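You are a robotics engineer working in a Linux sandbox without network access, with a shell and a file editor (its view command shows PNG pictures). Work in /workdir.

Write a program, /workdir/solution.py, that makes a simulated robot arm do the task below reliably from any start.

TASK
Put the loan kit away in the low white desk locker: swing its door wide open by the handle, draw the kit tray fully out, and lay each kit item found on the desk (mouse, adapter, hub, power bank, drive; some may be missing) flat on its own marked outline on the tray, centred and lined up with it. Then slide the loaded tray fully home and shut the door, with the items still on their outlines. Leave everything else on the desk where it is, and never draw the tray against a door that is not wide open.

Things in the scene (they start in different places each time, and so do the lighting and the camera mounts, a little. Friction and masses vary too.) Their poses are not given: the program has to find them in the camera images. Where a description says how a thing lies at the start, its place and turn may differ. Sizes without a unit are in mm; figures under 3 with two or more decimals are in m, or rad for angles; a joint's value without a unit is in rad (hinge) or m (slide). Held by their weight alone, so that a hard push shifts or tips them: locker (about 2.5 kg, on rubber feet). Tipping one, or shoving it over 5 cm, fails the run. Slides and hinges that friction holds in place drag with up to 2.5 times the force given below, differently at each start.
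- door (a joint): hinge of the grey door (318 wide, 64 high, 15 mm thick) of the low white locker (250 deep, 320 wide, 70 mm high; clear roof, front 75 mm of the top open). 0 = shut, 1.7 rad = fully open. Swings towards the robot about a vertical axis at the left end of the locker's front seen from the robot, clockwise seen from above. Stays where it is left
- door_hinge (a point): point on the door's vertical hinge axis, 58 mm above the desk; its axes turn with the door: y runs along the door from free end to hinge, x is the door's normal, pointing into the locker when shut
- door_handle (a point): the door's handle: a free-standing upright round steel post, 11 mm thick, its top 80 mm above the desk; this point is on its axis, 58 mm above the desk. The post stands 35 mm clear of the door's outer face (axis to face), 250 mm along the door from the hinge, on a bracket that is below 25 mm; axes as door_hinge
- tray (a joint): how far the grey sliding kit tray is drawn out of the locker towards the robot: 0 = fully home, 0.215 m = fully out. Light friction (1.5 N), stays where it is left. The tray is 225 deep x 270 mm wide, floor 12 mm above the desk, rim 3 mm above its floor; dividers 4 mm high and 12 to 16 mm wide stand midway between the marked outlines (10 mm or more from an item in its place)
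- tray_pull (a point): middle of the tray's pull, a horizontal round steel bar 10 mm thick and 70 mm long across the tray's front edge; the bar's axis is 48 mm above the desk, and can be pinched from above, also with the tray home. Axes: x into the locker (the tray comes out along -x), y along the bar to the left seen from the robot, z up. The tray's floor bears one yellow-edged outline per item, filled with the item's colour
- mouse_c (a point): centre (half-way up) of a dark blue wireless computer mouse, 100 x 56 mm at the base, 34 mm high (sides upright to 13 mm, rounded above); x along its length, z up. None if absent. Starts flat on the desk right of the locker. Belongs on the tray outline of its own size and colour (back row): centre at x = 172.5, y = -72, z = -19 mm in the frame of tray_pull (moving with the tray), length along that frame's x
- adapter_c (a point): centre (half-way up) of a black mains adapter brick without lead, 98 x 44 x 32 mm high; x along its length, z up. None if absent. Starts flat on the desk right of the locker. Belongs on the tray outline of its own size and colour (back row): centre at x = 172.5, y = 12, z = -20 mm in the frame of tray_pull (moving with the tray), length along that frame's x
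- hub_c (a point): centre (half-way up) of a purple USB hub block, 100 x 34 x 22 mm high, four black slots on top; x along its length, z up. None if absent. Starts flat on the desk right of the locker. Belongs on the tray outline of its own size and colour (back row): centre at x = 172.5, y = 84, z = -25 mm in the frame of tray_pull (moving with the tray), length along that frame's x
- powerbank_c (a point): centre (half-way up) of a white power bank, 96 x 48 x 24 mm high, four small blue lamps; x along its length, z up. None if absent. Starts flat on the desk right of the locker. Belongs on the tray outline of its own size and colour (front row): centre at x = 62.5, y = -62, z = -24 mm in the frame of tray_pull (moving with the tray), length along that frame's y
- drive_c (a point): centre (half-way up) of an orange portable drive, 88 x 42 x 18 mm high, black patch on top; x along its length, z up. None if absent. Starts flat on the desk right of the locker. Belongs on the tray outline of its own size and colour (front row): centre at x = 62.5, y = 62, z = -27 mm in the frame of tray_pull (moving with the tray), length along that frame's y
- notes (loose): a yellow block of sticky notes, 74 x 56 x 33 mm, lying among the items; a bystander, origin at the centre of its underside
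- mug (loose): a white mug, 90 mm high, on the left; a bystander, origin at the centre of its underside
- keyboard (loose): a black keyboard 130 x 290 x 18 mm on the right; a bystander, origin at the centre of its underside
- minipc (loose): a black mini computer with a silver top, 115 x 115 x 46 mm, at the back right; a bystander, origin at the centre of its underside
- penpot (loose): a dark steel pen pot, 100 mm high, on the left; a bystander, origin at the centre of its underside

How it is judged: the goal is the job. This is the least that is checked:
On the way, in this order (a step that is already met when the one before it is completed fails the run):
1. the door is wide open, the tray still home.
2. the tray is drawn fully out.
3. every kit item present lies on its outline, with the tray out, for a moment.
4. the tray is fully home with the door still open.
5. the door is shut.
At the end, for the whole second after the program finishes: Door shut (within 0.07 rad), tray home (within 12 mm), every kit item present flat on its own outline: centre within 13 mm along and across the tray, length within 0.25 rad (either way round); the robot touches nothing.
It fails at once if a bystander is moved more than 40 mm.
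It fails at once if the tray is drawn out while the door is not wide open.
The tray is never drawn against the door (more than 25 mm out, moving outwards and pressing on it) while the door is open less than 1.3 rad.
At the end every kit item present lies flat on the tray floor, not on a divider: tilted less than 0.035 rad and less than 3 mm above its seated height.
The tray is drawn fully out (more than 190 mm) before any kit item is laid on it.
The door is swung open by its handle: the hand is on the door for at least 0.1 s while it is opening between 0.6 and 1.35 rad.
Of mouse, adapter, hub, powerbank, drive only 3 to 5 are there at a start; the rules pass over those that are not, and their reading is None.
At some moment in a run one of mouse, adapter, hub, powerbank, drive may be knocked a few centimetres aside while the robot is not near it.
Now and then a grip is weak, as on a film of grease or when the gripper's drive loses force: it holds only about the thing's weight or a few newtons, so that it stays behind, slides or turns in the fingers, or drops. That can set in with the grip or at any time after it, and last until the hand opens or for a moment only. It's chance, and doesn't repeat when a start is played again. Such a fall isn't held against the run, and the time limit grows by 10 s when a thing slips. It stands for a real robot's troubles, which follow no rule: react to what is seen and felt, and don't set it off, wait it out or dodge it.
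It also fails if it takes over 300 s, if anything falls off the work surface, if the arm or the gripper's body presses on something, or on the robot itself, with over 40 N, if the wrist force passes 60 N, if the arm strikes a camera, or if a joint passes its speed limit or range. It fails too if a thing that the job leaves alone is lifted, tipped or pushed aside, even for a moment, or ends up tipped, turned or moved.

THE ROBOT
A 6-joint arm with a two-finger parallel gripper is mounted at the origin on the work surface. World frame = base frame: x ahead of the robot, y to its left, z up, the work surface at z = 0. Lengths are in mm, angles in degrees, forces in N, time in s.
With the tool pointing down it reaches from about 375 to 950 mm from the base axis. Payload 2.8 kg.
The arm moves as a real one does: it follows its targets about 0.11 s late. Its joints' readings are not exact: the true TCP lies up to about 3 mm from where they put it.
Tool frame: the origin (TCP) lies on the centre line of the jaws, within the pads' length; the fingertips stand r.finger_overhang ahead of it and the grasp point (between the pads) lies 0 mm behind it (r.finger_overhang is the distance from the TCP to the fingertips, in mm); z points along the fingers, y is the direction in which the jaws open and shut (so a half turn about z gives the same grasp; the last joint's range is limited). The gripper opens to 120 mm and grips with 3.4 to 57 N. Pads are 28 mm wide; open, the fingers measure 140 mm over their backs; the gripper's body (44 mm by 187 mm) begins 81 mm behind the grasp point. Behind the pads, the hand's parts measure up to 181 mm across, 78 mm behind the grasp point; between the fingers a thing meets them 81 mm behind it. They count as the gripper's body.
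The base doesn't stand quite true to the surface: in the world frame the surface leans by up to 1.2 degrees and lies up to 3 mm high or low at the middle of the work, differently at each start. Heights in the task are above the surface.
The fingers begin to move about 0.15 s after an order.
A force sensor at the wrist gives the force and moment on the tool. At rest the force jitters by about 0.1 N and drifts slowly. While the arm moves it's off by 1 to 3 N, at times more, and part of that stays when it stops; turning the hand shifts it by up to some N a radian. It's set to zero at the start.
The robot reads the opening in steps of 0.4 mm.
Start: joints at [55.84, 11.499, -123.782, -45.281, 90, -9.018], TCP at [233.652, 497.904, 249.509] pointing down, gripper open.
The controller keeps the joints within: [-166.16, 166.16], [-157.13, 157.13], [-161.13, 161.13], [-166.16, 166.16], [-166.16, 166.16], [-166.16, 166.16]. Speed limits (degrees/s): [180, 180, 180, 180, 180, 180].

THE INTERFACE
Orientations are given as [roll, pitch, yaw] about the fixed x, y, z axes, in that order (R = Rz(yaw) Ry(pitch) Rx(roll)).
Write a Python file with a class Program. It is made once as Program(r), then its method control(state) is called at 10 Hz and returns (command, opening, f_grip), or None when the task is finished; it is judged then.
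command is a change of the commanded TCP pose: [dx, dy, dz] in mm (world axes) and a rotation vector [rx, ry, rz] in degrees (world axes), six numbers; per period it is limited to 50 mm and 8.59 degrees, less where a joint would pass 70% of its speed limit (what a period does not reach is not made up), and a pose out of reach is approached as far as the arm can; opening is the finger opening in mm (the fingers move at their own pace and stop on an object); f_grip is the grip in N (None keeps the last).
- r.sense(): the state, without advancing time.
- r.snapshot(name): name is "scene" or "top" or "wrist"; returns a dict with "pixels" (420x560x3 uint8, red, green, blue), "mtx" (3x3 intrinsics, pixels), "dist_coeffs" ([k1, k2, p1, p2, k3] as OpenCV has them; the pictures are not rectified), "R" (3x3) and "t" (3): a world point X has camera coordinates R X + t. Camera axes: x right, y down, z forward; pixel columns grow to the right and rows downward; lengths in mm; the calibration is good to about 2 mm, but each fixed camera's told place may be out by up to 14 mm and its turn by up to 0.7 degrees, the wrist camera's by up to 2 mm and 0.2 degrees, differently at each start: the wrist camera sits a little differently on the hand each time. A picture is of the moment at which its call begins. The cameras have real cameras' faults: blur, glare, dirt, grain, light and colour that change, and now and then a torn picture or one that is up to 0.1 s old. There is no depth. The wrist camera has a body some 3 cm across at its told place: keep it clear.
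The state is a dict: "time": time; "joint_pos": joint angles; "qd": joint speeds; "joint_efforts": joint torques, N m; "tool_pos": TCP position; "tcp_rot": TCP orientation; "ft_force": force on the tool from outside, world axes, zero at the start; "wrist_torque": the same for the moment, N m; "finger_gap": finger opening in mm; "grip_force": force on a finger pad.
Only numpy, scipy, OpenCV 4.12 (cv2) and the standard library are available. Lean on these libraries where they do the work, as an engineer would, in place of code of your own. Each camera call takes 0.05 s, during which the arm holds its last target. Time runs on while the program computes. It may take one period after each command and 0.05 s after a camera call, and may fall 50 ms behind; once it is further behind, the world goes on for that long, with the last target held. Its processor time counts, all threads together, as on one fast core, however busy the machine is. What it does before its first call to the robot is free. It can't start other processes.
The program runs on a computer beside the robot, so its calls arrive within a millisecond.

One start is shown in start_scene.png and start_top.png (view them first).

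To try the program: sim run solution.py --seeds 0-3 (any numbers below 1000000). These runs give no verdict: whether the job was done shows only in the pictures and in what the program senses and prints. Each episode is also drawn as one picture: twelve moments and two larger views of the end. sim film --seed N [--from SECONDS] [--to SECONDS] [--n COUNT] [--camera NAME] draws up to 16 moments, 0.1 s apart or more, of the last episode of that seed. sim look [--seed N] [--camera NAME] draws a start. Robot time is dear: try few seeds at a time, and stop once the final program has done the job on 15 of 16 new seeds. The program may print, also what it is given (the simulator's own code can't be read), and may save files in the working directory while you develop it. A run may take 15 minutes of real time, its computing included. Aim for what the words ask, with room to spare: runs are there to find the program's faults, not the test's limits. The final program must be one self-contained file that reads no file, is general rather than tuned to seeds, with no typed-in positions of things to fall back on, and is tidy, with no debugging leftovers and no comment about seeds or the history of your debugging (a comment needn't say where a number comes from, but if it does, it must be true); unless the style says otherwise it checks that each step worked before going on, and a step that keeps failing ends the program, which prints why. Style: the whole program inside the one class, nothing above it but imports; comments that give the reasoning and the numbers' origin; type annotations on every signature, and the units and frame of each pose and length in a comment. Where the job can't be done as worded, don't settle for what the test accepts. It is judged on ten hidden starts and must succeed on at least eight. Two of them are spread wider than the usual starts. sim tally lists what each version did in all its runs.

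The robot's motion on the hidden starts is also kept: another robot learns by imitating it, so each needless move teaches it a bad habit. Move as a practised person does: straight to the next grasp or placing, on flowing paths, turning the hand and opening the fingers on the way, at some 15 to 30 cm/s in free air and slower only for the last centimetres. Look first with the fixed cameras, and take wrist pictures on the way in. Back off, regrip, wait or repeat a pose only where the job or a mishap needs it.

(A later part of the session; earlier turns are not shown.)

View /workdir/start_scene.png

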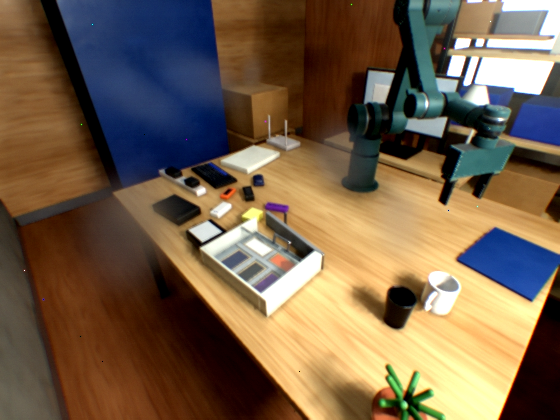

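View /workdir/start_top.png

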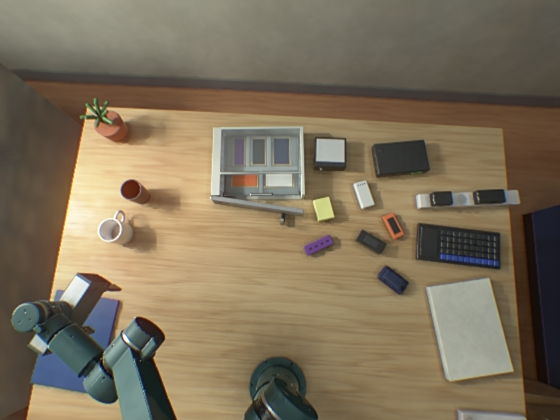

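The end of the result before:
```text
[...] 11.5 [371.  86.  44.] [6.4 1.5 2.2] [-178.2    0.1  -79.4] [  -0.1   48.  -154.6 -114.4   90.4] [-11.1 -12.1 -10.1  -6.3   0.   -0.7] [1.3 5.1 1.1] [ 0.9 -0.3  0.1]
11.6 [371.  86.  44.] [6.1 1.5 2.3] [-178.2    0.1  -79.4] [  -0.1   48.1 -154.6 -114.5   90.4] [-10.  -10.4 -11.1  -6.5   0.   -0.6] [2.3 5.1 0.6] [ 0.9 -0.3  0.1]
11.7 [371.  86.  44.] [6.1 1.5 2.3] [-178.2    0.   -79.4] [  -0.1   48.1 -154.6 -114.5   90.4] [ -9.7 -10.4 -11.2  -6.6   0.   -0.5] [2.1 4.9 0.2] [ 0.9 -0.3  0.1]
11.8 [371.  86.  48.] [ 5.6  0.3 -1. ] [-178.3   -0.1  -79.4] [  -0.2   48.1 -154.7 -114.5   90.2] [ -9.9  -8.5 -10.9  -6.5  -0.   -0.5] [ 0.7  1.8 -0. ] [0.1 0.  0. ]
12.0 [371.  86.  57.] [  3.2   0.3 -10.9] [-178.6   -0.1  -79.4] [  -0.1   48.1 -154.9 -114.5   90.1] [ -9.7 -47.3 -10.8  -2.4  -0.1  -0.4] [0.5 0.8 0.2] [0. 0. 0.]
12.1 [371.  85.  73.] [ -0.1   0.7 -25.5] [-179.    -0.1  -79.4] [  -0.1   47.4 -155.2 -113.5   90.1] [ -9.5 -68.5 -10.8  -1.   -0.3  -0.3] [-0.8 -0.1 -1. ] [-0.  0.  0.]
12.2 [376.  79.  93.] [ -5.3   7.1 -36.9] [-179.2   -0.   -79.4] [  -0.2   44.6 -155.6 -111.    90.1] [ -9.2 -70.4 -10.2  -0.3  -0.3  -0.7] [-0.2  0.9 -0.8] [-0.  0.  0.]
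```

```bash
cd /workdir; sed -n '/def _likeness/,/# -* motion/p' solution.py
```

```bash
cd /workdir; sed -n '/def _move(/,/def _approach/p' solution.py
```

```bash
cd /workdir; sed -n '/def _approach/,$p' solution.py
```

```text
    def _likeness(self, view: dict, log: np.ndarray, name: str, step: float) -> np.ndarray:
        """0..1: how much each pixel of a log-RGB map (`step` mm a pixel) looks like a thing.
        Colours are scaled by the wood's, which takes out exposure and contrast; the
        thresholds lie between the values sampled from the things under many lightings."""
        if "wood" not in view:
            rgb = np.log(cv2.blur(view["pixels"], (5, 5))[100:350:6, 100:480:6].reshape(-1, 3) + 10.0)
            warm = rgb[:, 0] - rgb[:, 1]
            wood = rgb[(warm > 0.04) & (warm < 0.45) & (rgb[:, 1] - rgb[:, 2] > 0.1)]
            wood = np.median(wood, 0) if len(wood) > 50 else np.median(rgb) + np.array([0.3, 0, -0.4])
            # In the wrist camera, wood less warm than is usual at that exposure betrays a blue cast.
            cast = np.clip(np.interp(np.exp(wood[1]), [150, 225], [0.7, 0.48]) - wood[0] + wood[2], 0, 0.35)
            view["grey"] = np.float32([-0.43, 0, 0.57]) * float(cast * (view["camera"] == "wrist"))
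            view["wood"] = wood - view["grey"]
        wood_r, wood_g, wood_b = map(float, view["wood"])
        scale = max(wood_r - wood_b, 0.38)
        tint = log - view.get("grey", np.float32(0))
        red, blue = (tint[..., 0] - tint[..., 1]) / scale, (tint[..., 2] - tint[..., 1]) / scale
        light, redder = (log[..., 1] - wood_g) / scale, red - max((wood_r - wood_g) / scale, 0.42)
        ramp = self._ramp
        if name == "plain":  # black, grey or white, unlike wood in shadow or in glare
            return ramp(red - blue + 0.25 * ramp(light, -0.5, 0.0), 0.6, 0.35)
        if name == "hub":
            return ramp(red, 0.12, 0.38) * ramp(blue, 0.05, 0.45)
        if name == "mouse":
            return ramp(blue - red, 0.1, 0.45) * ramp(red, 0.45, 0.2) * ramp(light, 0.0, -0.6)
        if name == "adapter":
            sheen = 0.25 * (view["camera"] == "wrist")  # from close by, its top mirrors the lamps
            return ramp(blue - red, -0.7, -0.3) * ramp(blue, 0.65, 0.35) * ramp(light - sheen, -0.4, -0.9)
        if name == "powerbank":
            return ramp(blue - red, -0.5, -0.15) * ramp(blue, -0.3, -0.1) * ramp(light, -0.5, 0.3)
        if name == "notes":
            return ramp(red * scale / (wood_r - wood_g), 0.7, 0.35) * ramp(blue, -0.1, -0.25) * ramp(light, -0.4, 0.1)
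        lit = ramp(light + np.maximum(redder, 4 * redder - 0.9), -0.9, -0.4)  # wood in shadow is reddish too
        orange = (ramp(redder, 0.12, 0.32) * ramp(blue, 0.0, -0.25) * lit).astype(np.float32)
        disc = cv2.getStructuringElement(cv2.MORPH_ELLIPSE, (int(38 / step) | 1,) * 2)
        orange = cv2.morphologyEx(orange, cv2.MORPH_CLOSE, disc)  # takes in the black patch
        # Overexposed, orange clips to the colour of wood. The patch, some 60 x 26 mm and ringed
        # by warm colour, still shows, and the drive is painted around it.
        if view["camera"] == "wrist":
            cold = np.uint8((red - blue < 0.28) & (blue < 0.5))
            for contour in cv2.findContours(cold, cv2.RETR_LIST, cv2.CHAIN_APPROX_SIMPLE)[0]:
                centre, sides, angle = cv2.minAreaRect(contour)
                short, long = (np.sort(sides) + 1) * step
                solid = -cv2.contourArea(contour, True) > 0.7 * sides[0] * sides[1]
                if solid and 18 < short < 33 and 50 < long < 70:
                    size = np.array(self.SIZE[name][:2])[::1 if sides[0] > sides[1] else -1] / step - 1
                    self._fill(orange, cv2.boxPoints((centre, tuple(size), angle)), 1)
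        return orange

    def _match(self, view: dict, name: str, near: np.ndarray, radius: float, step: float,
               yaws: np.ndarray, penalty: Optional[Callable] = None) -> tuple:
        """(score, item pose) of the best match within `radius` of a world point. The picture
        is redrawn as a map at the height of the thing's widest top edge, `step` mm a pixel.
        The score is its colour inside less its colour around (up to 1), plus how well
        edges follow its silhouette (up to 1), less a `penalty` of world points."""
        length, width, height = self.SIZE[name]
        shoulder = 15 if name == "mouse" else height - 1.5
        centre = np.r_[near[:2], self._support(near) + shoulder]
        half = int(76 / step)
        grid = self._grid(centre, half + int(radius / step), step)
        pixels = self._project(view, grid)
        free = cv2.erode(np.float32(self._sample(view["free"], pixels) > 0.99), None, iterations=2)
        if "smooth" not in view:
            view["smooth"] = cv2.GaussianBlur(view["pixels"].astype(np.float32), (0, 0), 0.7)
        log = np.log(cv2.GaussianBlur(self._sample(view["smooth"], pixels), (0, 0), 1 / step) + 10)
        colour = self._likeness(view, log, name, step).astype(np.float32) * free
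        # Edges as doubled-angle vectors, so that a correlation rewards the right direction.
        gx, gy = (cv2.Sobel(log, cv2.CV_32F, *order, scale=0.25) for order in ((1, 0), (0, 1)))
        power = (gx * gx + gy * gy).mean(2) + 1e-9
        gain = free / (np.sqrt(power) * (np.sqrt(power) + 0.2))
        if view["camera"] == "wrist":  # sharp enough to ask that an edge border on the colour
            gain *= 0.3 + 0.7 * cv2.dilate(self._ramp(colour, 0.1, 0.6), None, iterations=int(np.ceil(3 / step)))
        maps = [colour, colour, (gx * gx - gy * gy).mean(2) * gain, (2 * gx * gy).mean(2) * gain, 0 * free]
        # Colour that the tray itself explains says little. Its yellow lines say more: an item
        # hides those behind it, which tells it from its bare outline.
        part = self._tray_parts(view, grid)
        if part.any():
            share = np.bincount(part.ravel(), colour.ravel(), 10) / (np.bincount(part.ravel(), free.ravel(), 10) + 1)
            share = self._ramp(share, 0.15, 0.6)
            share[:2] = 0
            yellow = self._ramp(self._sample(self._yellow(view), pixels), 8, 18)
            yellow *= cv2.dilate(np.uint8(part == 1), None, iterations=round(4 / step))
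            if name == "drive":  # its rim can pass for a line
                yellow *= 1 - colour
            colour = colour * (1 - yellow)
            hidden = (part == 1) * colour * (1 - cv2.dilate(yellow, None))
            maps[:2] = colour * (1 - 0.4 * share[part]), colour * (1 - share[part])
            maps[4] = (hidden - yellow) * 0.7 * step ** 2 / (2.5 * 2 * (length + width))
        maps = np.dstack(maps if part.any() else maps[:4]).astype(np.float32)
        places = grid[half:-half, half:-half]
        barred = 0.0 if penalty is None else penalty(places)

        best = (-np.inf, np.zeros(3))
        for yaw in yaws:
            box = self._turn(np.vstack([self._rectangle(length, width, z) for z in (0, 2 - shoulder)]), yaw)
            corners = (self._seen_at(view, box + centre, centre[2]) - centre[:2]) / step + half
            pattern = self._pattern(corners, half, step)[..., :maps.shape[2]]
            scores = cv2.matchTemplate(maps, pattern, cv2.TM_CCORR) - barred
            row, col = np.unravel_index(scores.argmax(), scores.shape)
            if scores[row, col] > best[0]:
                best = (float(scores[row, col]), np.r_[places[row, col, :2], yaw])
        return best

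    def _tray_parts(self, view: dict, points: np.ndarray) -> np.ndarray:
        """What lies behind world points (m, n, 3) with the tray bare: 0 not the tray, 1 a yellow
        line, 2 floor, 3 a divider, 4 the locker's floor, 5 to 9 the fill of an outline."""
        eye = self._local(self.tray, view["eye"])
        rays = self._local(self.tray, points) - eye
        x, y, _ = np.moveaxis(eye + rays * (self.TRAY_FLOOR - eye[2]) / rays[..., 2:], -1, 0)
        margins = []  # mm outside each item's footprint
        for name in self.SLOT:
            corners = self._outline(name, 0)
            (cx, cy, _), (sx, sy, _) = corners.mean(0), np.ptp(corners, axis=0) / 2
            margins.append(np.maximum(np.abs(x - cx) - sx, np.abs(y - cy) - sy))
        nearest, second = np.sort(margins, 0)[:2]
        return np.select([(x < 8) | (x > 440) | (np.abs(y) > 140), x > 235,
                          nearest < self.YELLOW_MARGIN - 1.25, nearest < self.YELLOW_MARGIN + 1.25,
                          (nearest > 9) & (second < 28)], [0, 4, 5 + np.argmin(margins, 0), 1, 3], 2)

    @staticmethod
    def _seen_at(view: dict, points: np.ndarray, z: float) -> np.ndarray:
        """World x, y where the lines of sight to world points cross the height z."""
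        rays = points - view["eye"]
        return view["eye"][:2] + rays[:, :2] * (z - view["eye"][2]) / rays[:, 2:]

    def _pattern(self, corners: np.ndarray, half: int, step: float) -> np.ndarray:
        """Colour and edge weights for a box whose 4 top and 4 bottom corners are given in
        map pixels. Its sides, whose shade is anyone's guess, carry no colour weight."""
        pixels = self._grid(np.array([half, half, 1]), half, 1).astype(np.float32).reshape(-1, 3).T
        # Distance outside the top face, and outside the silhouette.
        top, whole = ((ConvexHull(c).equations.astype(np.float32) @ pixels).max(0).reshape(2 * half + 1, -1)
                      for c in (corners[:4], corners))
        inside = self._ramp(top, 0.5, -0.5)
        around = self._ramp(whole, -0.5, 0.5) * (whole < 11 / step)
        rim = self._ramp(np.abs(whole), 1, 0)
        rim /= rim.sum()
        ny, nx = np.gradient(whole)
        return np.dstack([inside / inside.sum(), -around / around.sum(), rim * (nx * nx - ny * ny),
                          rim * 2 * nx * ny, self._ramp(whole, 0.5, -0.5)]).astype(np.float32)

    def _spot(self, view: dict, name: str, near: np.ndarray, radius: float,
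              penalty: Optional[Callable] = None) -> tuple:
        """(score, item pose) of a thing within `radius` of a world point: coarse, then fine."""
        _, rough = self._match(view, name, near, radius, 4.0 if radius < 200 else 5.0, np.arange(0, 180, 12), penalty)
        return self._match(view, name, rough, 10, 1.5, rough[2] + np.arange(-6, 7, 3), penalty)

    def _shown(self, view: dict, name: str, item: np.ndarray) -> float:
        """The share of a thing's top that a picture would show at an item pose."""
        top = self._footprint(name, item, 0) + [0, 0, self._support(item) + self.SIZE[name][2]]
        return float(self._sample(view["free"], self._project(view, top)).mean())

    def _clutter(self, view: dict, near: np.ndarray) -> Callable:
        """A penalty for world points on the desk's other things, parts of which pass for kit
        items: the computer's top for the power bank, a plug on a power strip for the adapter."""
        step = 4.0
        grid = self._grid(np.r_[near[:2], self._desk(near) + 25], 125, step)
        rgb = self._sample(view["pixels"], self._project(view, grid)).astype(np.float32)
        log = np.log(cv2.GaussianBlur(rgb, (0, 0), 1) + 10)
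        plain = self._likeness(view, log, "plain", step)
        _, labels, stats, _ = cv2.connectedComponentsWithStats(np.uint8(plain > 0.8))
        big = (labels > 0) & (stats[labels, cv2.CC_STAT_AREA] * step ** 2 > 11000)  # two mice
        depth = 0.8 * cv2.blur(np.float32(big), (19, 19))
        # On a strip, pale plastic lies beyond both ends of an item's length but not beside it.
        pale = cv2.blur(np.float32(plain * (log[..., 1] > view["wood"][1] - 0.25)), (3, 3))
        for yaw in range(0, 180, 15):
            ahead, behind, left, right = (np.roll(pale, tuple(shift), (1, 0)) for shift in np.int32(
                self._turn([[68, 0, 0], [-68, 0, 0], [0, 50, 0], [0, -50, 0]], yaw)[:, :2] / step))
            strip = np.minimum(ahead, behind) - np.maximum(left, right)
            depth = np.maximum(depth, cv2.dilate(strip, None, iterations=4))
        return lambda points: self._sample(depth, (points[..., :2] - grid[0, 0, :2]) / step)

    def _survey(self, view: dict, clutter: Callable, doubt: float) -> Generator:
        """Adds the things not yet known that the top camera shows right of the locker, asking
        for `doubt` more than the usual score. It runs beside the motion, one search a period."""
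        middle = self._world(self.locker, self.ITEM_AREA)

        def penalty(points: np.ndarray) -> np.ndarray:
            x, y, _ = np.moveaxis(self._local(self.tray, points), -1, 0)
            barred = ((x > -30) & (y > -150)) | (np.linalg.norm(points, axis=-1) > 930)
            for item in self.items.values():
                barred |= np.linalg.norm(points[..., :2] - item[:2], axis=-1) < 45
            return 9.0 * barred + clutter(points)

        found = {}
        for name in [name for name in self.SIZE if name not in self.items and name not in self.ruled_out]:
            yield
            found[name] = self._spot(view, name, middle, 380, penalty)
        for name in sorted(found, key=lambda name: -found[name][0]):
            # Absent things score up to 0.4; the look-alikes of black and white reach 0.6 and 0.7.
            (score, item), least = found[name], doubt + {"powerbank": 0.85, "adapter": 0.68}.get(name, 0.5)
            if score >= least and penalty(np.array([[[item[0], item[1], 0]]]))[0, 0] > 5:
                yield  # a better match has claimed this spot
                score, item = self._spot(view, name, middle, 380, penalty)
            if score >= least:
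                self.items[name] = item
        for name, twin in self.TWIN.items():  # a second thing like the one is the other
            if name in self.items and twin not in self.items and twin not in self.ruled_out:
                yield
                score, item = self._spot(view, name, middle, 380, penalty)
                if score >= 0.7 + doubt:
                    self.items[twin] = item

    def _register(self, view: dict) -> bool:
        """Adjusts a wrist picture to the tray in it. Its colours are referred to the dividers'
        grey, as little wood is in sight. Its pose is corrected by the yellow lines, which undoes
        the error of a late picture; returns whether that worked."""
        dividers = np.linspace([[104.5, -120, 16], [104.5, 0, 16], [125, -27, 16], [125, 50.5, 16], [20, 0, 16]],
                               [[104.5, 0, 16], [104.5, 120, 16], [220, -27, 16], [220, 50.5, 16], [90, 0, 16]], 15)
        pixels = self._project(view, self._world(self.tray, dividers))  # midway between the outlines
        free = self._sample(view["free"], pixels) > 0.99
        if free.sum() > 5:
            view["grey"] = np.log(np.percentile(self._sample(view["pixels"], pixels)[free], 65, 0) + 10).astype(np.float32)
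            # Wood as sampled beside that grey, in ordinary pictures and where the grey is clipped.
            clipped = view["grey"][1] > np.log(258)
            view["wood"] = view["grey"][1] + np.array([0.15, -0.1, -0.42] if clipped else [0.05, -0.25, -0.68])
        fit = self._fit_tray(view, 21)
        if fit is None:
            return False
        view["eye"] = self._world(self.tray, self._local(fit[0], view["eye"]))
        view["R"] = view["R"] @ self._axes(fit[0]) @ self._axes(self.tray).T
        view["t"] = -view["R"] @ view["eye"]
        return True

    def _track_tray(self) -> None:
        """Moves the tray frame in x and y towards where a new wrist picture shows the outlines."""
        view = self._look("wrist")
        fit = self._fit_tray(view, 15)
        if fit is not None:
            # Compare the frames below the hand, where the picture says most.
            below = np.r_[np.clip(self._local(self.tray, self.pose[:3])[:2], [60, -80], [170, 80]), self.TRAY_FLOOR]
            error = self._world(fit[0], below) - self._world(self.tray, below)
            self._dbg("track", error, fit[0][3:] - self.tray[3:], fit[1])
            if abs(error[2]) < 7 and abs(fit[0][5] - self.tray[5]) < 1.5:  # else the picture was late
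                self.tray[:2] += 0.5 * error[:2]

    def _offset(self, name: str, item: np.ndarray) -> float:
        """How far an item's sides stand out from their place. The dividers begin at 10 mm."""
        slot = self._slot(name)
        along, across, turn = np.abs(self._turn([*(item - slot)[:2], self._half_turn(item[2] - slot[2])], -slot[2]))
        return max(along, across + 0.7 * turn)  # a degree swings its ends by 0.7 to 0.9 mm

    def _inspect(self, view: dict) -> Generator:
        """Strikes off the placed items that a wrist picture shows are off their outlines.
        It runs beside the motion, one item a period."""
        exact = self._register(view)
        for name in sorted(self.placed, key=lambda name: np.linalg.norm(self._slot(name)[:2] - self.pose[:2])):
            if name in self.checked or self._shown(view, name, self._slot(name)) < 0.7:
                continue
            yield
            score, item = self._spot(view, name, self._slot(name), 65)
            limit = 9.5 if exact and name != "adapter" else 13.5  # the adapter merges with its shadow
            self._dbg("check", limit, name, score, self._turn(item - self._slot(name), -self._slot(name)[2]))
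            if score > 0.55 and self._offset(name, item) < limit:
                self.checked.add(name)
                self.doubted.discard(name)
            elif name in self.placed - self.checked:
                # Unless the case is plain, it takes a second picture to cost a regrip.
                if name in self.doubted or (score > 0.8 and self._offset(name, item) > limit + 5):
                    print(f"The {name} is off its outline.")
                    self.placed.remove(name)
                    self.items[name] = item if score > 0.55 else self._slot(name)
                self.doubted.add(name)

    # -------------------------------------------------------------------- motion
```

```text
    def _move(self, path: np.ndarray, aim: Optional[Callable] = None, marks: tuple = (),
              carry_on: Optional[Callable] = None, end_speed: float = 0.0) -> Generator:
        """Follows a path through free air. As the distance to go passes each of `marks`,
        aim(last) takes a picture and gives a better goal pose, which is blended in, or None
        to give up. carry_on(mm gone, mm to go) is asked every period. Returns "done",
        "given up", or "touched" if the hand met something on the way down."""
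        poses, togo = self._pace(path, self.SPEED, end_speed)
        marks, goal, shift = list(marks), path[-1], np.zeros(4)
        forces = [self.state["ft_force"][2]]
        i = 0
        while i < len(poses):
            if carry_on is not None and not carry_on(togo[0] - togo[i], togo[i]):
                goal = None
            elif marks and togo[i] < marks[0]:
                marks.pop(0)
                goal = aim(not marks)
            if goal is None:
                stride = poses[i] + shift - self.pose
                for share in (0.65, 0.3) if togo[i] > 70 else ():  # brake gently where there is room
                    yield from self._step(self.pose + share * stride)
                return "given up"
            wanted = goal - path[-1]
            forces.append(self.state["ft_force"][2])
            # Motion alone reads up to 5 N, but little over 1 N on the last, slow stretch.
            self.weight = float(np.median(forces[-16:]))
            if i > 4 and (forces[-1] > self.weight + 8 or (togo[i] < 15 and min(forces[-2:]) > self.weight + 2.6)):
                yield from self._step(np.r_[self.state["tool_pos"] + [0, 0, 1], self.pose[3]])
                return "touched"
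            shift += np.clip(0.6 * (wanted - shift), [-14, -14, -14, -5], [14, 14, 14, 5])
            # A late, large correction is finished before the fingers go down beside a thing.
            waiting = 0 < i and togo[i] < 45 and np.abs(wanted - shift).max() > 3
            yield from self._step(poses[i - waiting] + shift)
            i += not waiting
        return "done"

    def _close(self, grip: float) -> Generator:
        """Shuts the fingers and returns the gap at which they stop."""
        self.opening, self.grip, self.tare = 0.0, grip, np.array(self.state["ft_force"])
        yield from self._hold(2)
        for _ in range(10):
            gap = self.state["finger_gap"]
            yield from self._hold(1)
            if abs(gap - self.state["finger_gap"]) < 0.9 or self.state["grip_force"] > 0.8 * grip:
                break
        return self.state["finger_gap"]

    def _release(self, opening: float) -> Generator:
        """Opens the fingers and waits until they have let go."""
        gap, self.opening = self.state["finger_gap"], opening
        for _ in range(8):
            yield from self._hold(1)
            if self.state["finger_gap"] > min(gap + 4, opening - 1):
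                break

    def _guide(self, path: np.ndarray, speed: float, noise: float) -> Generator:
        """Leads a held handle along a path, giving way to forces across it beyond the sensor's
        `noise`, so as not to shove the locker. Ends early at a stop. Returns whether it still holds."""
        poses, togo = self._pace(path - path[0] + self.pose, speed)
        error = path[0] - self.pose  # made up along the way
        give, drags, slack = np.zeros(4), [], np.array([noise, noise, 2.0])
        ahead = np.gradient(np.vstack([self.pose, poses])[:, :3], axis=0)[1:]
        for i in [*range(len(poses)), -1, -1]:  # two more periods for the arm to catch up
            if self.state["finger_gap"] < 6:
                return False
            along = ahead[i] / (np.linalg.norm(ahead[i]) + 1e-9)
            force = self.state["ft_force"] - self.tare
            drags.append(-force @ along)
            # The tray drags with up to 7 N; the locker weighs 25 N.
            if len(drags) > 4 and drags[-1] > (np.median(drags) + 5 if togo[i] < 12 else 16):
                self._dbg("stop", togo[i], drags[-4:])
                yield from self._step(np.r_[self.state["tool_pos"][:2], self.pose[2:]])
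                break
            across = force + drags[-1] * along
            give[:3] += np.clip(0.08 * (across - np.clip(across, -slack, slack)), -1, 1)  # mm a period per N
            yield from self._step(poses[i] + give + error * (1 - togo[i] / (togo[0] + 1)))
        self._dbg("guide", give, np.median(drags), max(drags), self.state["finger_gap"])
        return 6 < self.state["finger_gap"] < 16

    # ------------------------------------------------------------- door and tray

    def _first_look(self) -> Generator:
        """Finds the locker and the door's angle in the top camera and starts the survey."""
        for _ in range(self.TRIES):
            view = self._look("top")
            frame = self._find_locker(view)
            if frame is not None:
                self.tray, self.locker = frame, frame.copy()
                self.door, _ = self._fit_door(view, np.arange(0, 45, 0.5), np.zeros(1))
                self.first_clutter = self._clutter(view, self._world(frame, self.ITEM_AREA))
                self.chores.append(self._survey(view, self.first_clutter, 0.0))
                return
            yield from self._hold(2)
        raise RuntimeError("the locker is not to be seen")

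    def _reach_post_first(self) -> Generator:
        """Goes to the post, measuring the locker and the door in wrist pictures on the way."""
        frames, weights, posts = [], [], []

        def aim(last: bool) -> Optional[np.ndarray]:
            view = self._look("wrist")
            fit = self._fit_tray(view, 12 if len(frames) > 1 else 42)
            if fit is not None and fit[1] > 45:
                before = self._world(self.tray, [125, 0, 0])
                frames.append(fit[0])
                weights.append(fit[1] * len(frames) ** 2)  # later pictures are nearer and steadier
                usual = np.abs(np.array(frames) - np.median(frames, 0))[:, :3].max(1) < 4
                self.tray = fit[0]
                posts.append(self._fit_door(view, np.arange(max(self.door - 10, -1), self.door + 10, 0.25), np.arange(9.0)))
                self.tray = np.average(frames, 0, np.array(weights) * (usual + 1e-3))
                self.door, drawn = np.median(posts[-3:], 0)
                self.locker = np.r_[self._world(self.tray, [drawn, 0, 0]), self.tray[3:]]
                self.lean = np.cross([0, 0, 1], self._axes(self.tray)[:, 2])
                # The wrist camera's view of the locker also tells the top camera's error.
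                error = np.r_[(self._world(self.tray, [125, 0, 0]) - before)[:2], 0]
                self.top_shift += error
                self.items = {name: item + error for name, item in self.items.items()}
            self._dbg("first", fit, posts[-1:])
            blocked = (last or len(frames) > 2) and self._in_the_way()
            return None if blocked or (last and not frames) else self._post_pose(self.door)

        path = self._arc(self._post_pose(self.door), 105, 245, 115)
        result = yield from self._approach(path, self.HANDLE_GAP, aim, (235, 185, 140, 100, 65))
        self.measured = bool(frames)
        return result

    def _reach_post(self) -> Generator:
        """Goes to the post once the locker is known, checking the door's angle on the way."""
        angles = [self.door]

        def aim(last: bool) -> np.ndarray:
            angles.append(self._fit_door(self._look("wrist"), angles[0] + np.arange(-10, 10, 0.25),
                                         np.array([self._drawn()]))[0])
            self.door = float(np.median(angles))
            self._dbg("door", angles)
            return self._post_pose(self.door)

        path = self._arc(self._post_pose(self.door), 90, 160, 110)
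        return (yield from self._approach(path, self.HANDLE_GAP, aim, (110, 65)))

    def _swing_door(self, angle: float) -> Generator:
        """Swings the door to an angle by its post. The post still in the fingers at the end of
        the arc shows that the door came along."""
        for _ in range(self.TRIES):
            if self.measured and angle > 45:
                yield from self._shift_items(self._in_the_way, False)
            if (yield from self._reach_post() if self.measured else self._reach_post_first()) != "done":
                continue
            if 8 < (yield from self._close(8.0)) < 15:  # light, so that the post can slide in the pads
                self._dbg("post", self.state["ft_force"], self.state["tool_pos"] - self.pose[:3])
                arc = np.array([self._post_pose(door) for door in np.linspace(self.door, angle, 120)])
                held = yield from self._guide(arc, 210, 5.0)  # turning the hand offsets the sensor
                self.door = self._door_at(self.state["tool_pos"])
                self._dbg("door now", self.door, self.state["ft_force"])
                if held and abs(self.door - angle) < (5 if angle > 45 else 2):
                    yield from self._release(30.0)
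                    return
            print("The door did not follow the hand.")
            yield from self._release(self.HANDLE_GAP)
            yield from self._rise(230)
            self.door, _ = self._fit_door(self._look("wrist"), np.arange(-1, 99, 0.25), np.array([self._drawn()]))
        raise RuntimeError(f"the door would not swing to {angle:.0f} degrees")

    def _rise(self, height: float) -> Generator:
        """Lifts the hand to a height above the desk."""
        goal = np.r_[self.pose[:2], self._desk(self.pose) + height, self.pose[3]]
        yield from self._move(np.linspace(self.pose, goal, 40))

    def _slide_tray(self, travel: float) -> Generator:
        """One try at sliding the tray by its pull until it is `travel` out. The jaws close
        along the slide, so a pad pushes the bar. Returns whether the tray got there. A loaded
        tray is inspected on the way to the pull, and left if an item needs putting right."""
        pull = [0, 0, self.PULL_Z + 1]
        yaw = min(self._yaws(self.tray, self.tray[5] + 90), key=lambda yaw: abs(yaw - self.pose[3]))

        def aim(last: bool) -> np.ndarray:
            self._track_tray()
            return np.r_[self._world(self.tray, pull), yaw]

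        watch = self._watch_tray(*range(95, 400, 50))

        def carry_on(gone: float, togo: float) -> bool:
            if self.placed - self.checked and gone > 75 and togo > 110:
                self.opening = self.VIEW_GAP
            return watch(gone, togo)

        lift, apex = (65, 215) if self.placed else (98, 150)
        path = self._arc(np.r_[self._world(self.tray, pull), yaw], lift, apex, 100)
        if (yield from self._approach(path, self.HANDLE_GAP, aim, (45,), carry_on)) != "done":
            return False
        while self.chores and self.placed - self.checked:
            yield from self._hold(1)
        if travel < 100 and (self._waiting() or self.placed - self.checked):
            yield from self._look_over_tray()
            return False
        held = 7 < (yield from self._close(15.0)) < 14
        if held:
            self._dbg("bar", self.state["ft_force"], self.state["tool_pos"] - self.pose[:3])
            inward = self._axes(self.locker)[:, 0]
            stroke = self._drawn() - travel
            goal = self.pose + np.r_[inward * (stroke + np.sign(stroke)), 0]  # just onto the stop
            held = yield from self._guide(np.linspace(self.pose, goal, 80), 170, 2.5)
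            self._shift_tray(inward * self._local(self.tray, self.state["tool_pos"])[0])
            self._dbg("drawn", self._drawn(), self.state["ft_force"])
        yield from self._release(30.0)
        if not held:
            print("The tray did not follow the hand.")
            yield from self._rise(230)
            fit = self._fit_tray(self._look("wrist"), 90)
            if fit is not None:
                self._shift_tray((fit[0] - self.tray)[:3] * [1, 1, 0])
        return held and abs(self._drawn() - travel) < 7

    def _shift_tray(self, shift: np.ndarray) -> None:
        """Records that the tray, with the items laid on it, has moved by a world vector."""
        self.tray[:3] += shift
        for name in self.laid:
            self.items[name] = self.items[name] + shift * [1, 1, 0]

    def _watch_tray(self, *marks: float) -> Callable:
        """A carry_on for _move that inspects the placed items as the hand has gone each of `marks`
        mm, and gives the move up when one is found off its outline."""
        due, count = list(marks) if self.placed else [], len(self.placed)

        def carry_on(gone: float, togo: float) -> bool:
            if due and gone > due[0] and self.placed - self.checked:
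                due.pop(0)
                self.chores.insert(0, self._inspect(self._look("wrist")))
            return len(self.placed) == count

        return carry_on

    def _look_over_tray(self) -> Generator:
        """Inspects the placed items from a standstill above the tray."""
        yield from self._hover(self._world(self.tray, [110, 0, 0]), 230)
        for _ in self._inspect(self._look("wrist")):
            yield from self._hold(1)
        self.checked |= self.placed

    def _hover(self, over: np.ndarray, height: float) -> Generator:
        """Holds the hand `height` above the desk at a world point, its fingers out of the view."""
        def open_when_high(gone: float, togo: float) -> bool:
            if self.pose[2] - self._desk(self.pose) > self.POST_TOP + 40:
                self.opening = self.VIEW_GAP
            return True

        yaw = min(self._yaws(over, self.pose[3]), key=lambda yaw: abs(yaw - self.pose[3]))
        goal = np.r_[over[:2], self._desk(over) + height, self.pose[3] + np.clip(yaw - self.pose[3], -60, 60)]
        yield from self._move(self._arc(goal, 95, height, height), carry_on=open_when_high)
        yield from self._hold(1)

    # --------------------------------------------------------------------- items

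    def _approach(self, path: np.ndarray, opening: float, aim: Callable, marks: tuple,
```

```text
    def _approach(self, path: np.ndarray, opening: float, aim: Callable, marks: tuple,
                  carry_on: Optional[Callable] = None) -> Generator:
        """A _move that sets the fingers' opening once they are clear of what they left."""
        def on_the_way(gone: float, togo: float) -> bool:
            if gone > 55 or togo < 110:
                self.opening = opening
            return carry_on is None or carry_on(gone, togo)

        return (yield from self._move(path, aim, marks, on_the_way))

    def _footprint(self, name: str, item: np.ndarray, margin: float) -> np.ndarray:
        """World points (9, 9, 3), at z = 0, spread over a thing's footprint grown by a margin."""
        length, width, _ = np.array(self.SIZE[name]) + 2 * margin
        return self._turn(self._grid(np.zeros(3), 4, 1 / 8) * [length, width, 0], item[2]) + [item[0], item[1], 0]

    def _covered(self, points: np.ndarray, names: set) -> np.ndarray:
        """Which world points, at z = 0, lie under one of the named things."""
        covered = np.zeros(points.shape[:-1], bool)
        for name in names:
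            inside = self._turn(points - [*self.items[name][:2], 0], -self.items[name][2])
            covered |= (np.abs(inside) <= np.array(self.SIZE[name]) / 2).all(-1)
        return covered

    def _swept(self, points: np.ndarray) -> np.ndarray:
        """Which world points the door (318 wide) or the tray (270 wide) will pass over."""
        x, y, _ = np.moveaxis(self._local(self.locker, points), -1, 0)
        door = np.hypot(x - self.HINGE[0], y - self.HINGE[1]) < 318
        return (x < 0) & (door | ((x > -self.STROKE - 10) & (np.abs(y) < 135)))

    def _in_the_way(self) -> list:
        """The kit items that door or tray would shove, given 8 mm of doubt in the top camera."""
        return [name for name in self._waiting()
                if name not in self.laid and self._swept(self._footprint(name, self.items[name], 8)).any()]

    def _parking(self, name: str) -> np.ndarray:
        """The nearest item pose on bare desk that is out of the way, with room for the fingers."""
        item = self.items[name]
        shifts = self._grid(np.zeros(3), 15, 20).reshape(-1, 3)
        points = self._footprint(name, item, 25).reshape(-1, 3) + shifts[:, None]
        taken = self._swept(points) | (self.first_clutter(points - self.top_shift) > 0.3)
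        taken |= self._covered(points, self.items.keys() - {name})
        near_base = np.linalg.norm(item[:2] + shifts[:, :2], axis=1) < 380
        return item + shifts[np.argmin(np.linalg.norm(shifts, axis=1) + 300 * taken.sum(1) + 1e4 * near_base)]

    def _finger_room(self, name: str, along: float) -> float:
        """The free space beside an item, up to 26 mm, for fingers `along` its length."""
        item, half = self.items[name], self.SIZE[name][1] / 2
        shapes = [self._turn(self._rectangle(*self.SIZE[other]), at[2])[:, :2] + at[:2]
                  for other, at in self.items.items() if other != name]
        shapes.append(self._world(self.locker, self._rectangle(250, 10, 0) + [118, -145, 0])[:, :2])  # right wall
        shapes.append(self._world(self.tray, self._rectangle(10, 80, 0))[:, :2])  # pull
        for room in range(2, 26, 2):
            corners = [[along + x, side * (half + room), 0] for x in (-15, 0, 15) for side in (-1, 1)]
            for point in self._turn(corners, item[2])[:, :2] + item[:2]:
                if any(cv2.pointPolygonTest(np.float32(shape), tuple(point), False) > 0 for shape in shapes):
                    return room
        return 26

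    def _pick(self, name: str) -> Generator:
        """Grips an item across its width. Returns the hold: (its name, TCP's offset from its
        centre along the hand's x, TCP's height above its underside), or None."""
        width, height = self.SIZE[name][1:]
        along = max((0, -8, 8, -16, 16, -24, 24), key=lambda a: min(self._finger_room(name, a), 20) - abs(a) / 6)
        gap = np.clip(self._finger_room(name, along) - 14, 4, 10)  # each side; a finger is 10 mm thick
        # Fingertips above the tray's 4 mm dividers, with the pads on the upright sides.
        above = self.r.finger_overhang + (6.0 if name in ("mouse", "drive") else 8.5)
        first, slot = self.items[name], self._slot(name)
        yaw = min(self._yaws(first, first[2]), key=lambda yaw: abs(yaw - self.pose[3])
                  + min(abs(yaw - end) for end in self._yaws(slot, slot[2])))
        along *= np.cos(np.radians(yaw - first[2]))
        base = self._support(first) - self._desk(first)
        seen, on_tray = [], 0 < base < 20
        twin = None if name in self.handled else self.TWIN.get(name)

        def grasp() -> np.ndarray:
            item = self.items[name]
            turn = yaw + self._half_turn(item[2] - yaw)
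            return np.r_[self._turn([along, 0, above], turn) + [item[0], item[1], self._support(item)], turn]

        def aim(last: bool) -> Optional[np.ndarray]:
            view = self._look("wrist")
            exact = on_tray and self._register(view)
            score, item = self._spot(view, name, self.items[name], 60 if seen else 90)
            if twin and score < 0.9:
                score, item = max((score, item), self._spot(view, twin, self.items[name], 40), key=lambda match: match[0])
            self._dbg("aim", name, score, item, self._shown(view, name, item), exact)
            if score > 0.7 and self._shown(view, name, item) > 0.6:
                if exact and name in self.laid and self._offset(name, item) < 7:  # a false alarm
                    self.placed.add(name)
                    self.checked.add(name)
                    return None
                seen.append(np.r_[item[:2], yaw + self._half_turn(item[2] - yaw)])
                self.items[name] = np.median(seen[-3:], 0) if len(seen) > 2 else seen[-1]
            if last and not seen:
                self.lost.add(name)
                return None
            return grasp()

        path = self._clear_arc(grasp(), 68, base + 150, base + 70, self.r.finger_overhang, 45)
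        result = yield from self._approach(path, width + 2 * gap, aim, (122, 84, 52), self._watch_tray(95))
        self._dbg("pick", name, result, along, gap, self.state["ft_force"])
        if result == "touched":
            tips = self.state["tool_pos"][2] - self.r.finger_overhang - self._support(self.items[name])
            if tips > min(12, height - 7):  # on top of something
                self.lost.add(name)
                return None
            yield from self._step(self.pose + [0, 0, 4, 0])
            above = self.r.finger_overhang + 5
        elif result != "done":
            return None
        closed = yield from self._close(25.0)
        self._dbg("closed", closed, self.state["grip_force"], self.state["ft_force"], self.state["tool_pos"] - self.pose[:3])
        if abs(closed - width) < 5:
            return name, along, above
        if twin and twin not in self.handled and abs(closed - self.SIZE[twin][1]) < 2:
            self.items[name], self.items[twin] = self.items.get(twin), self.items[name]
            if self.items[name] is None:
                del self.items[name]
            return twin, along, above
        print(f"The fingers missed the {name}.")
        yield from self._release(width + 2 * gap)
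        self.lost.add(name)
        return None

    def _clear_arc(self, goal: np.ndarray, lift: float, apex: float, drop: float, below: float,
                   radius: float, via: Optional[np.ndarray] = None) -> np.ndarray:
        """An _arc, raised where a load that hangs `below` the TCP and spreads `radius` around it
        would come within 10 mm of the top of the door, the locker or the pull."""
        for _ in range(12):
            path = self._arc(goal, lift, apex, drop, via)
            x, y, z = self._local(self.locker, path[:, :3]).T
            wall = np.hypot(np.minimum(x + 8, 0), y + 145) < radius + 5
            roof = (x > 65 - radius) & (np.abs(y) < 150)
            pull = np.hypot(x + self._drawn(), np.maximum(np.abs(y) - 35, 0)) < radius
            out, run, _ = self._turn(np.c_[x, y, z] - self.HINGE, self.door).T
            door = (np.hypot(out, run - np.clip(run, -318, 0)) < radius + 8) | (np.hypot(out - self.POST[0], run - self.POST[1]) < radius + 6)
            top = np.select([door, wall | roof, pull], [self.POST_TOP, self.LOCKER_TOP, self.PULL_Z + 5], -np.inf)
            gone, togo = (np.linalg.norm(path[:, :2] - end[:2], axis=1) for end in (path[0], goal))
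            low = (z - below < top + 10) & (gone > 6) & (togo > 6)
            if not low.any():
                break
            lift += 6 * (low & (gone < togo)).any()
            drop += 6 * (low & (gone >= togo)).any()
            apex = max(apex, lift + 25, drop + 25)
        return path

    def _place(self, name: str, along: float, above: float, parking: Optional[np.ndarray]) -> Generator:
        """Carries the held item to its outline, or else to the item pose `parking`, sets it down
        by feel and lets go. Returns False, still holding it, if something lies on the outline."""
        def target() -> np.ndarray:
            return self._slot(name) if parking is None else parking

        (length, width, height), origin = self.SIZE[name], self.items[name]
        yaw = min(self._yaws(target(), target()[2], 158), key=lambda yaw: abs(yaw - self.pose[3]))
        margin = 2.5  # the descent is by feel from this far above the floor
        self.held = np.vstack([self._rectangle(length + 8, width + 2, z) for z in (above, above - height)]) - [along, 0, 0]
        self.checked.clear()
        trail = []

        def goal() -> np.ndarray:
            return np.r_[self._turn([along, 0, above + margin], yaw) + [*target()[:2], self._support(target())], yaw]

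        def aim(last: bool) -> np.ndarray:
            if last:
                self._track_tray()
            elif self.placed:  # one of them may have been knocked onto this outline
                self.chores.insert(0, self._inspect(self._look("wrist")))
            return goal()

        def holding() -> bool:
            return self.state["finger_gap"] > width - 7

        def carry_on(gone: float, togo: float) -> bool:
            trail.append(self.state["tool_pos"])
            strays = self.laid - self.placed if parking is None else set()
            return holding() and not self._covered(self._footprint(name, target(), 14), strays).any()

        # From beside the locker, go round its front corner: nothing is carried over the locker.
        (x0, y0, _), (x1, y1, _) = self._local(self.locker, [self.pose[:3], goal()[:3]])
        crosses = y0 < -150 < y1 and np.interp(-150, [y0, y1], [x0, x1]) > -30
        via = self._world(self.locker, [-65, max(y0, -200), 0]) if crosses else None
        scale = np.clip(np.hypot(x1 - x0, y1 - y0) / 70, 0.5, 1)  # a short hop needs less height
        path = self._clear_arc(goal(), *(above + scale * np.array([42, 80, 50])), above, 56, via)
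        result = yield from self._move(path, aim, (100, 35) if parking is None else (), carry_on, 12.0)
        if result == "done":
            # Some 3 N on the drawn tray rock the locker, so the touch is light and its depth bounded.
            forces = [self.state["ft_force"][2]]
            while forces[-1] < min(np.mean(forces[:2]), self.weight + 0.7) + 1.6 and len(forces) < 9:
                yield from self._step(self.pose - [0, 0, 1.0, 0])
                forces.append(self.state["ft_force"][2])
            self._dbg("forces", self.weight, forces)
        early = self.state["tool_pos"][2] - (goal()[2] - margin)
        self._dbg("place", name, result, early, self.state["ft_force"], self.state["tool_pos"] - self.pose[:3], self.state["finger_gap"])
        if parking is None and holding() and (result == "given up" or (result == "touched" and early > 9)):
            print(f"Something lies on the outline of the {name}.")
            return False
        self.held = None
        self.checked.clear()
        if not holding():
            print(f"The {name} slipped from the fingers.")
            self.items[name] = np.r_[trail[-5:][0][:2], self.pose[3]]  # it fell before the fingers shut
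            self.lost.add(name)
            return True
        self.opening = width + 9.0
        yield from self._step(np.r_[self.pose[:2], self.state["tool_pos"][2] + 0.3, self.pose[3]])
        self.items[name] = target()
        # Meeting the floor early means that the desk at the pick-up lay lower than thought.
        lever = origin[:2] - self.pose[:2]
        if abs(early) < 6 and np.linalg.norm(lever) > 150 and self.attempts[name] == 1:
            self.touches += 1
            self.slope -= early * lever / (lever @ lever + 150 ** 2) / (self.touches + 1)
        if parking is None:
            self.placed.add(name)
            self.laid.add(name)
            self.doubted.discard(name)
            self._refresh()
        yield from self._release(width + 9.0)
        return True

    def _waiting(self) -> list:
        """The kit items still to be placed, in order: strays on the tray first, hemmed-in ones last."""
        names = [name for name in self.SLOT if name in self.items and name not in self.placed]
        return sorted(names, key=lambda name: (not self._swept(self._footprint(name, self.items[name], 0)).any(),
                                               name not in self.handled, self._finger_room(name, 0) < 18))

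    def _refresh(self) -> None:
        """With the arm over the tray the top camera sees the desk: follows the next item, in
        case it was knocked aside, and looks again for any that glare has hidden so far."""
        view = self._look("top")
        clutter = self._clutter(view, self._world(self.locker, self.ITEM_AREA))
        for name in self._waiting()[:1]:
            score, item = self._spot(view, name, self.items[name], 90, clutter)
            self._dbg("refresh", name, score, item, self.items[name])
            if score > 0.8 and self._support(item) == self._desk(item):
                self.items[name] = item
        self.chores.append(self._survey(view, clutter, 0.25))

    def _find_again(self, name: str) -> Generator:
        """Looks down on where an item was lost, from higher up if need be."""
        self.lost.discard(name)
        near = self.items[name]
        for height, radius in ((150, 110), (300, 240)):
            yield from self._hover(near, height)
            view = self._look("wrist")
            if self._support(near) > self._desk(near):
                self._register(view)
            score, item = self._spot(view, name, near, radius)
            self._dbg("again", name, score, item)
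            if score > 0.75:
                self.items[name] = item
                return
        if name in self.laid:
            print(f"The {name} cannot be made out, but it was felt to seat and is nowhere else.")
            self.placed.add(name)
            self.checked.add(name)
            return
        if name in self.handled:
            raise RuntimeError(f"the {name} is lost")
        print(f"What looked like the {name} is something else.")
        self.ruled_out.add(name)
        del self.items[name]

    def _shift_items(self, pending: Callable, to_tray: bool) -> Generator:
        """Moves the kit items that pending() names to their outlines, or else out of the way."""
        while pending():
            name = pending()[0]
            if name in self.lost:
                yield from self._find_again(name)
                continue
            self.attempts[name] += 1
            if self.attempts[name] > self.TRIES + 2:
                raise RuntimeError(f"the {name} could not be put in its place")
            hold = yield from self._pick(name)
            if hold is None:
                continue
            name = hold[0]
            self.handled.add(name)
            self.laid.discard(name)
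            if not (yield from self._place(*hold, None if to_tray else self._parking(name))):
                yield from self._place(*hold, self._parking(name))
                yield from self._look_over_tray()

    def _job(self) -> Generator:
        """The whole task. The hand withdraws over the clear roof for a last look: the locker is
        opened again only if an item has been knocked aside since the tray went home."""
        yield from self._first_look()
        for _ in range(2):
            yield from self._swing_door(self.DOOR_OPEN)
            self._dbg("items", self.items, self.top_shift)
            for _ in range(self.TRIES):
                if (yield from self._slide_tray(self.STROKE)):
                    break
            else:
                raise RuntimeError("the tray would not come out")
            self._refresh()
            for _ in range(2 * self.TRIES):
                yield from self._shift_items(self._waiting, True)
                if (yield from self._slide_tray(0.0)):
                    break
            else:
                raise RuntimeError("the tray would not go home")
            yield from self._swing_door(0.0)
            if (yield from self._last_look()):
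                print(f"Put away: {', '.join(sorted(self.placed))}.")
                return
        raise RuntimeError("the items do not stay on their outlines")

    def _last_look(self) -> Generator:
        """Leaves the door and returns whether the items are still in place. The roof's sheen and
        its front bar spoil the view, so only a plain sighting well off an outline counts."""
        yield from self._hover(self._world(self.tray, [70, 0, 0]), 200)
        view, count = self._look("wrist"), len(self.placed)
        for name in sorted(self.placed) if self._register(view) else ():
            score, item = self._spot(view, name, self._slot(name), 65)
            stayed = self._match(view, name, self._slot(name), 7.5, 1.5, self._slot(name)[2:])[0]
            self._dbg("last", name, score, stayed, self._offset(name, item))
            if score > max(0.8, stayed + 0.25) and self._offset(name, item) > 13:
                print(f"The {name} is off its outline.")
                self.placed.remove(name)
                self.items[name] = item
        return len(self.placed) == count

    def _dbg(self, *a):
        pass
```

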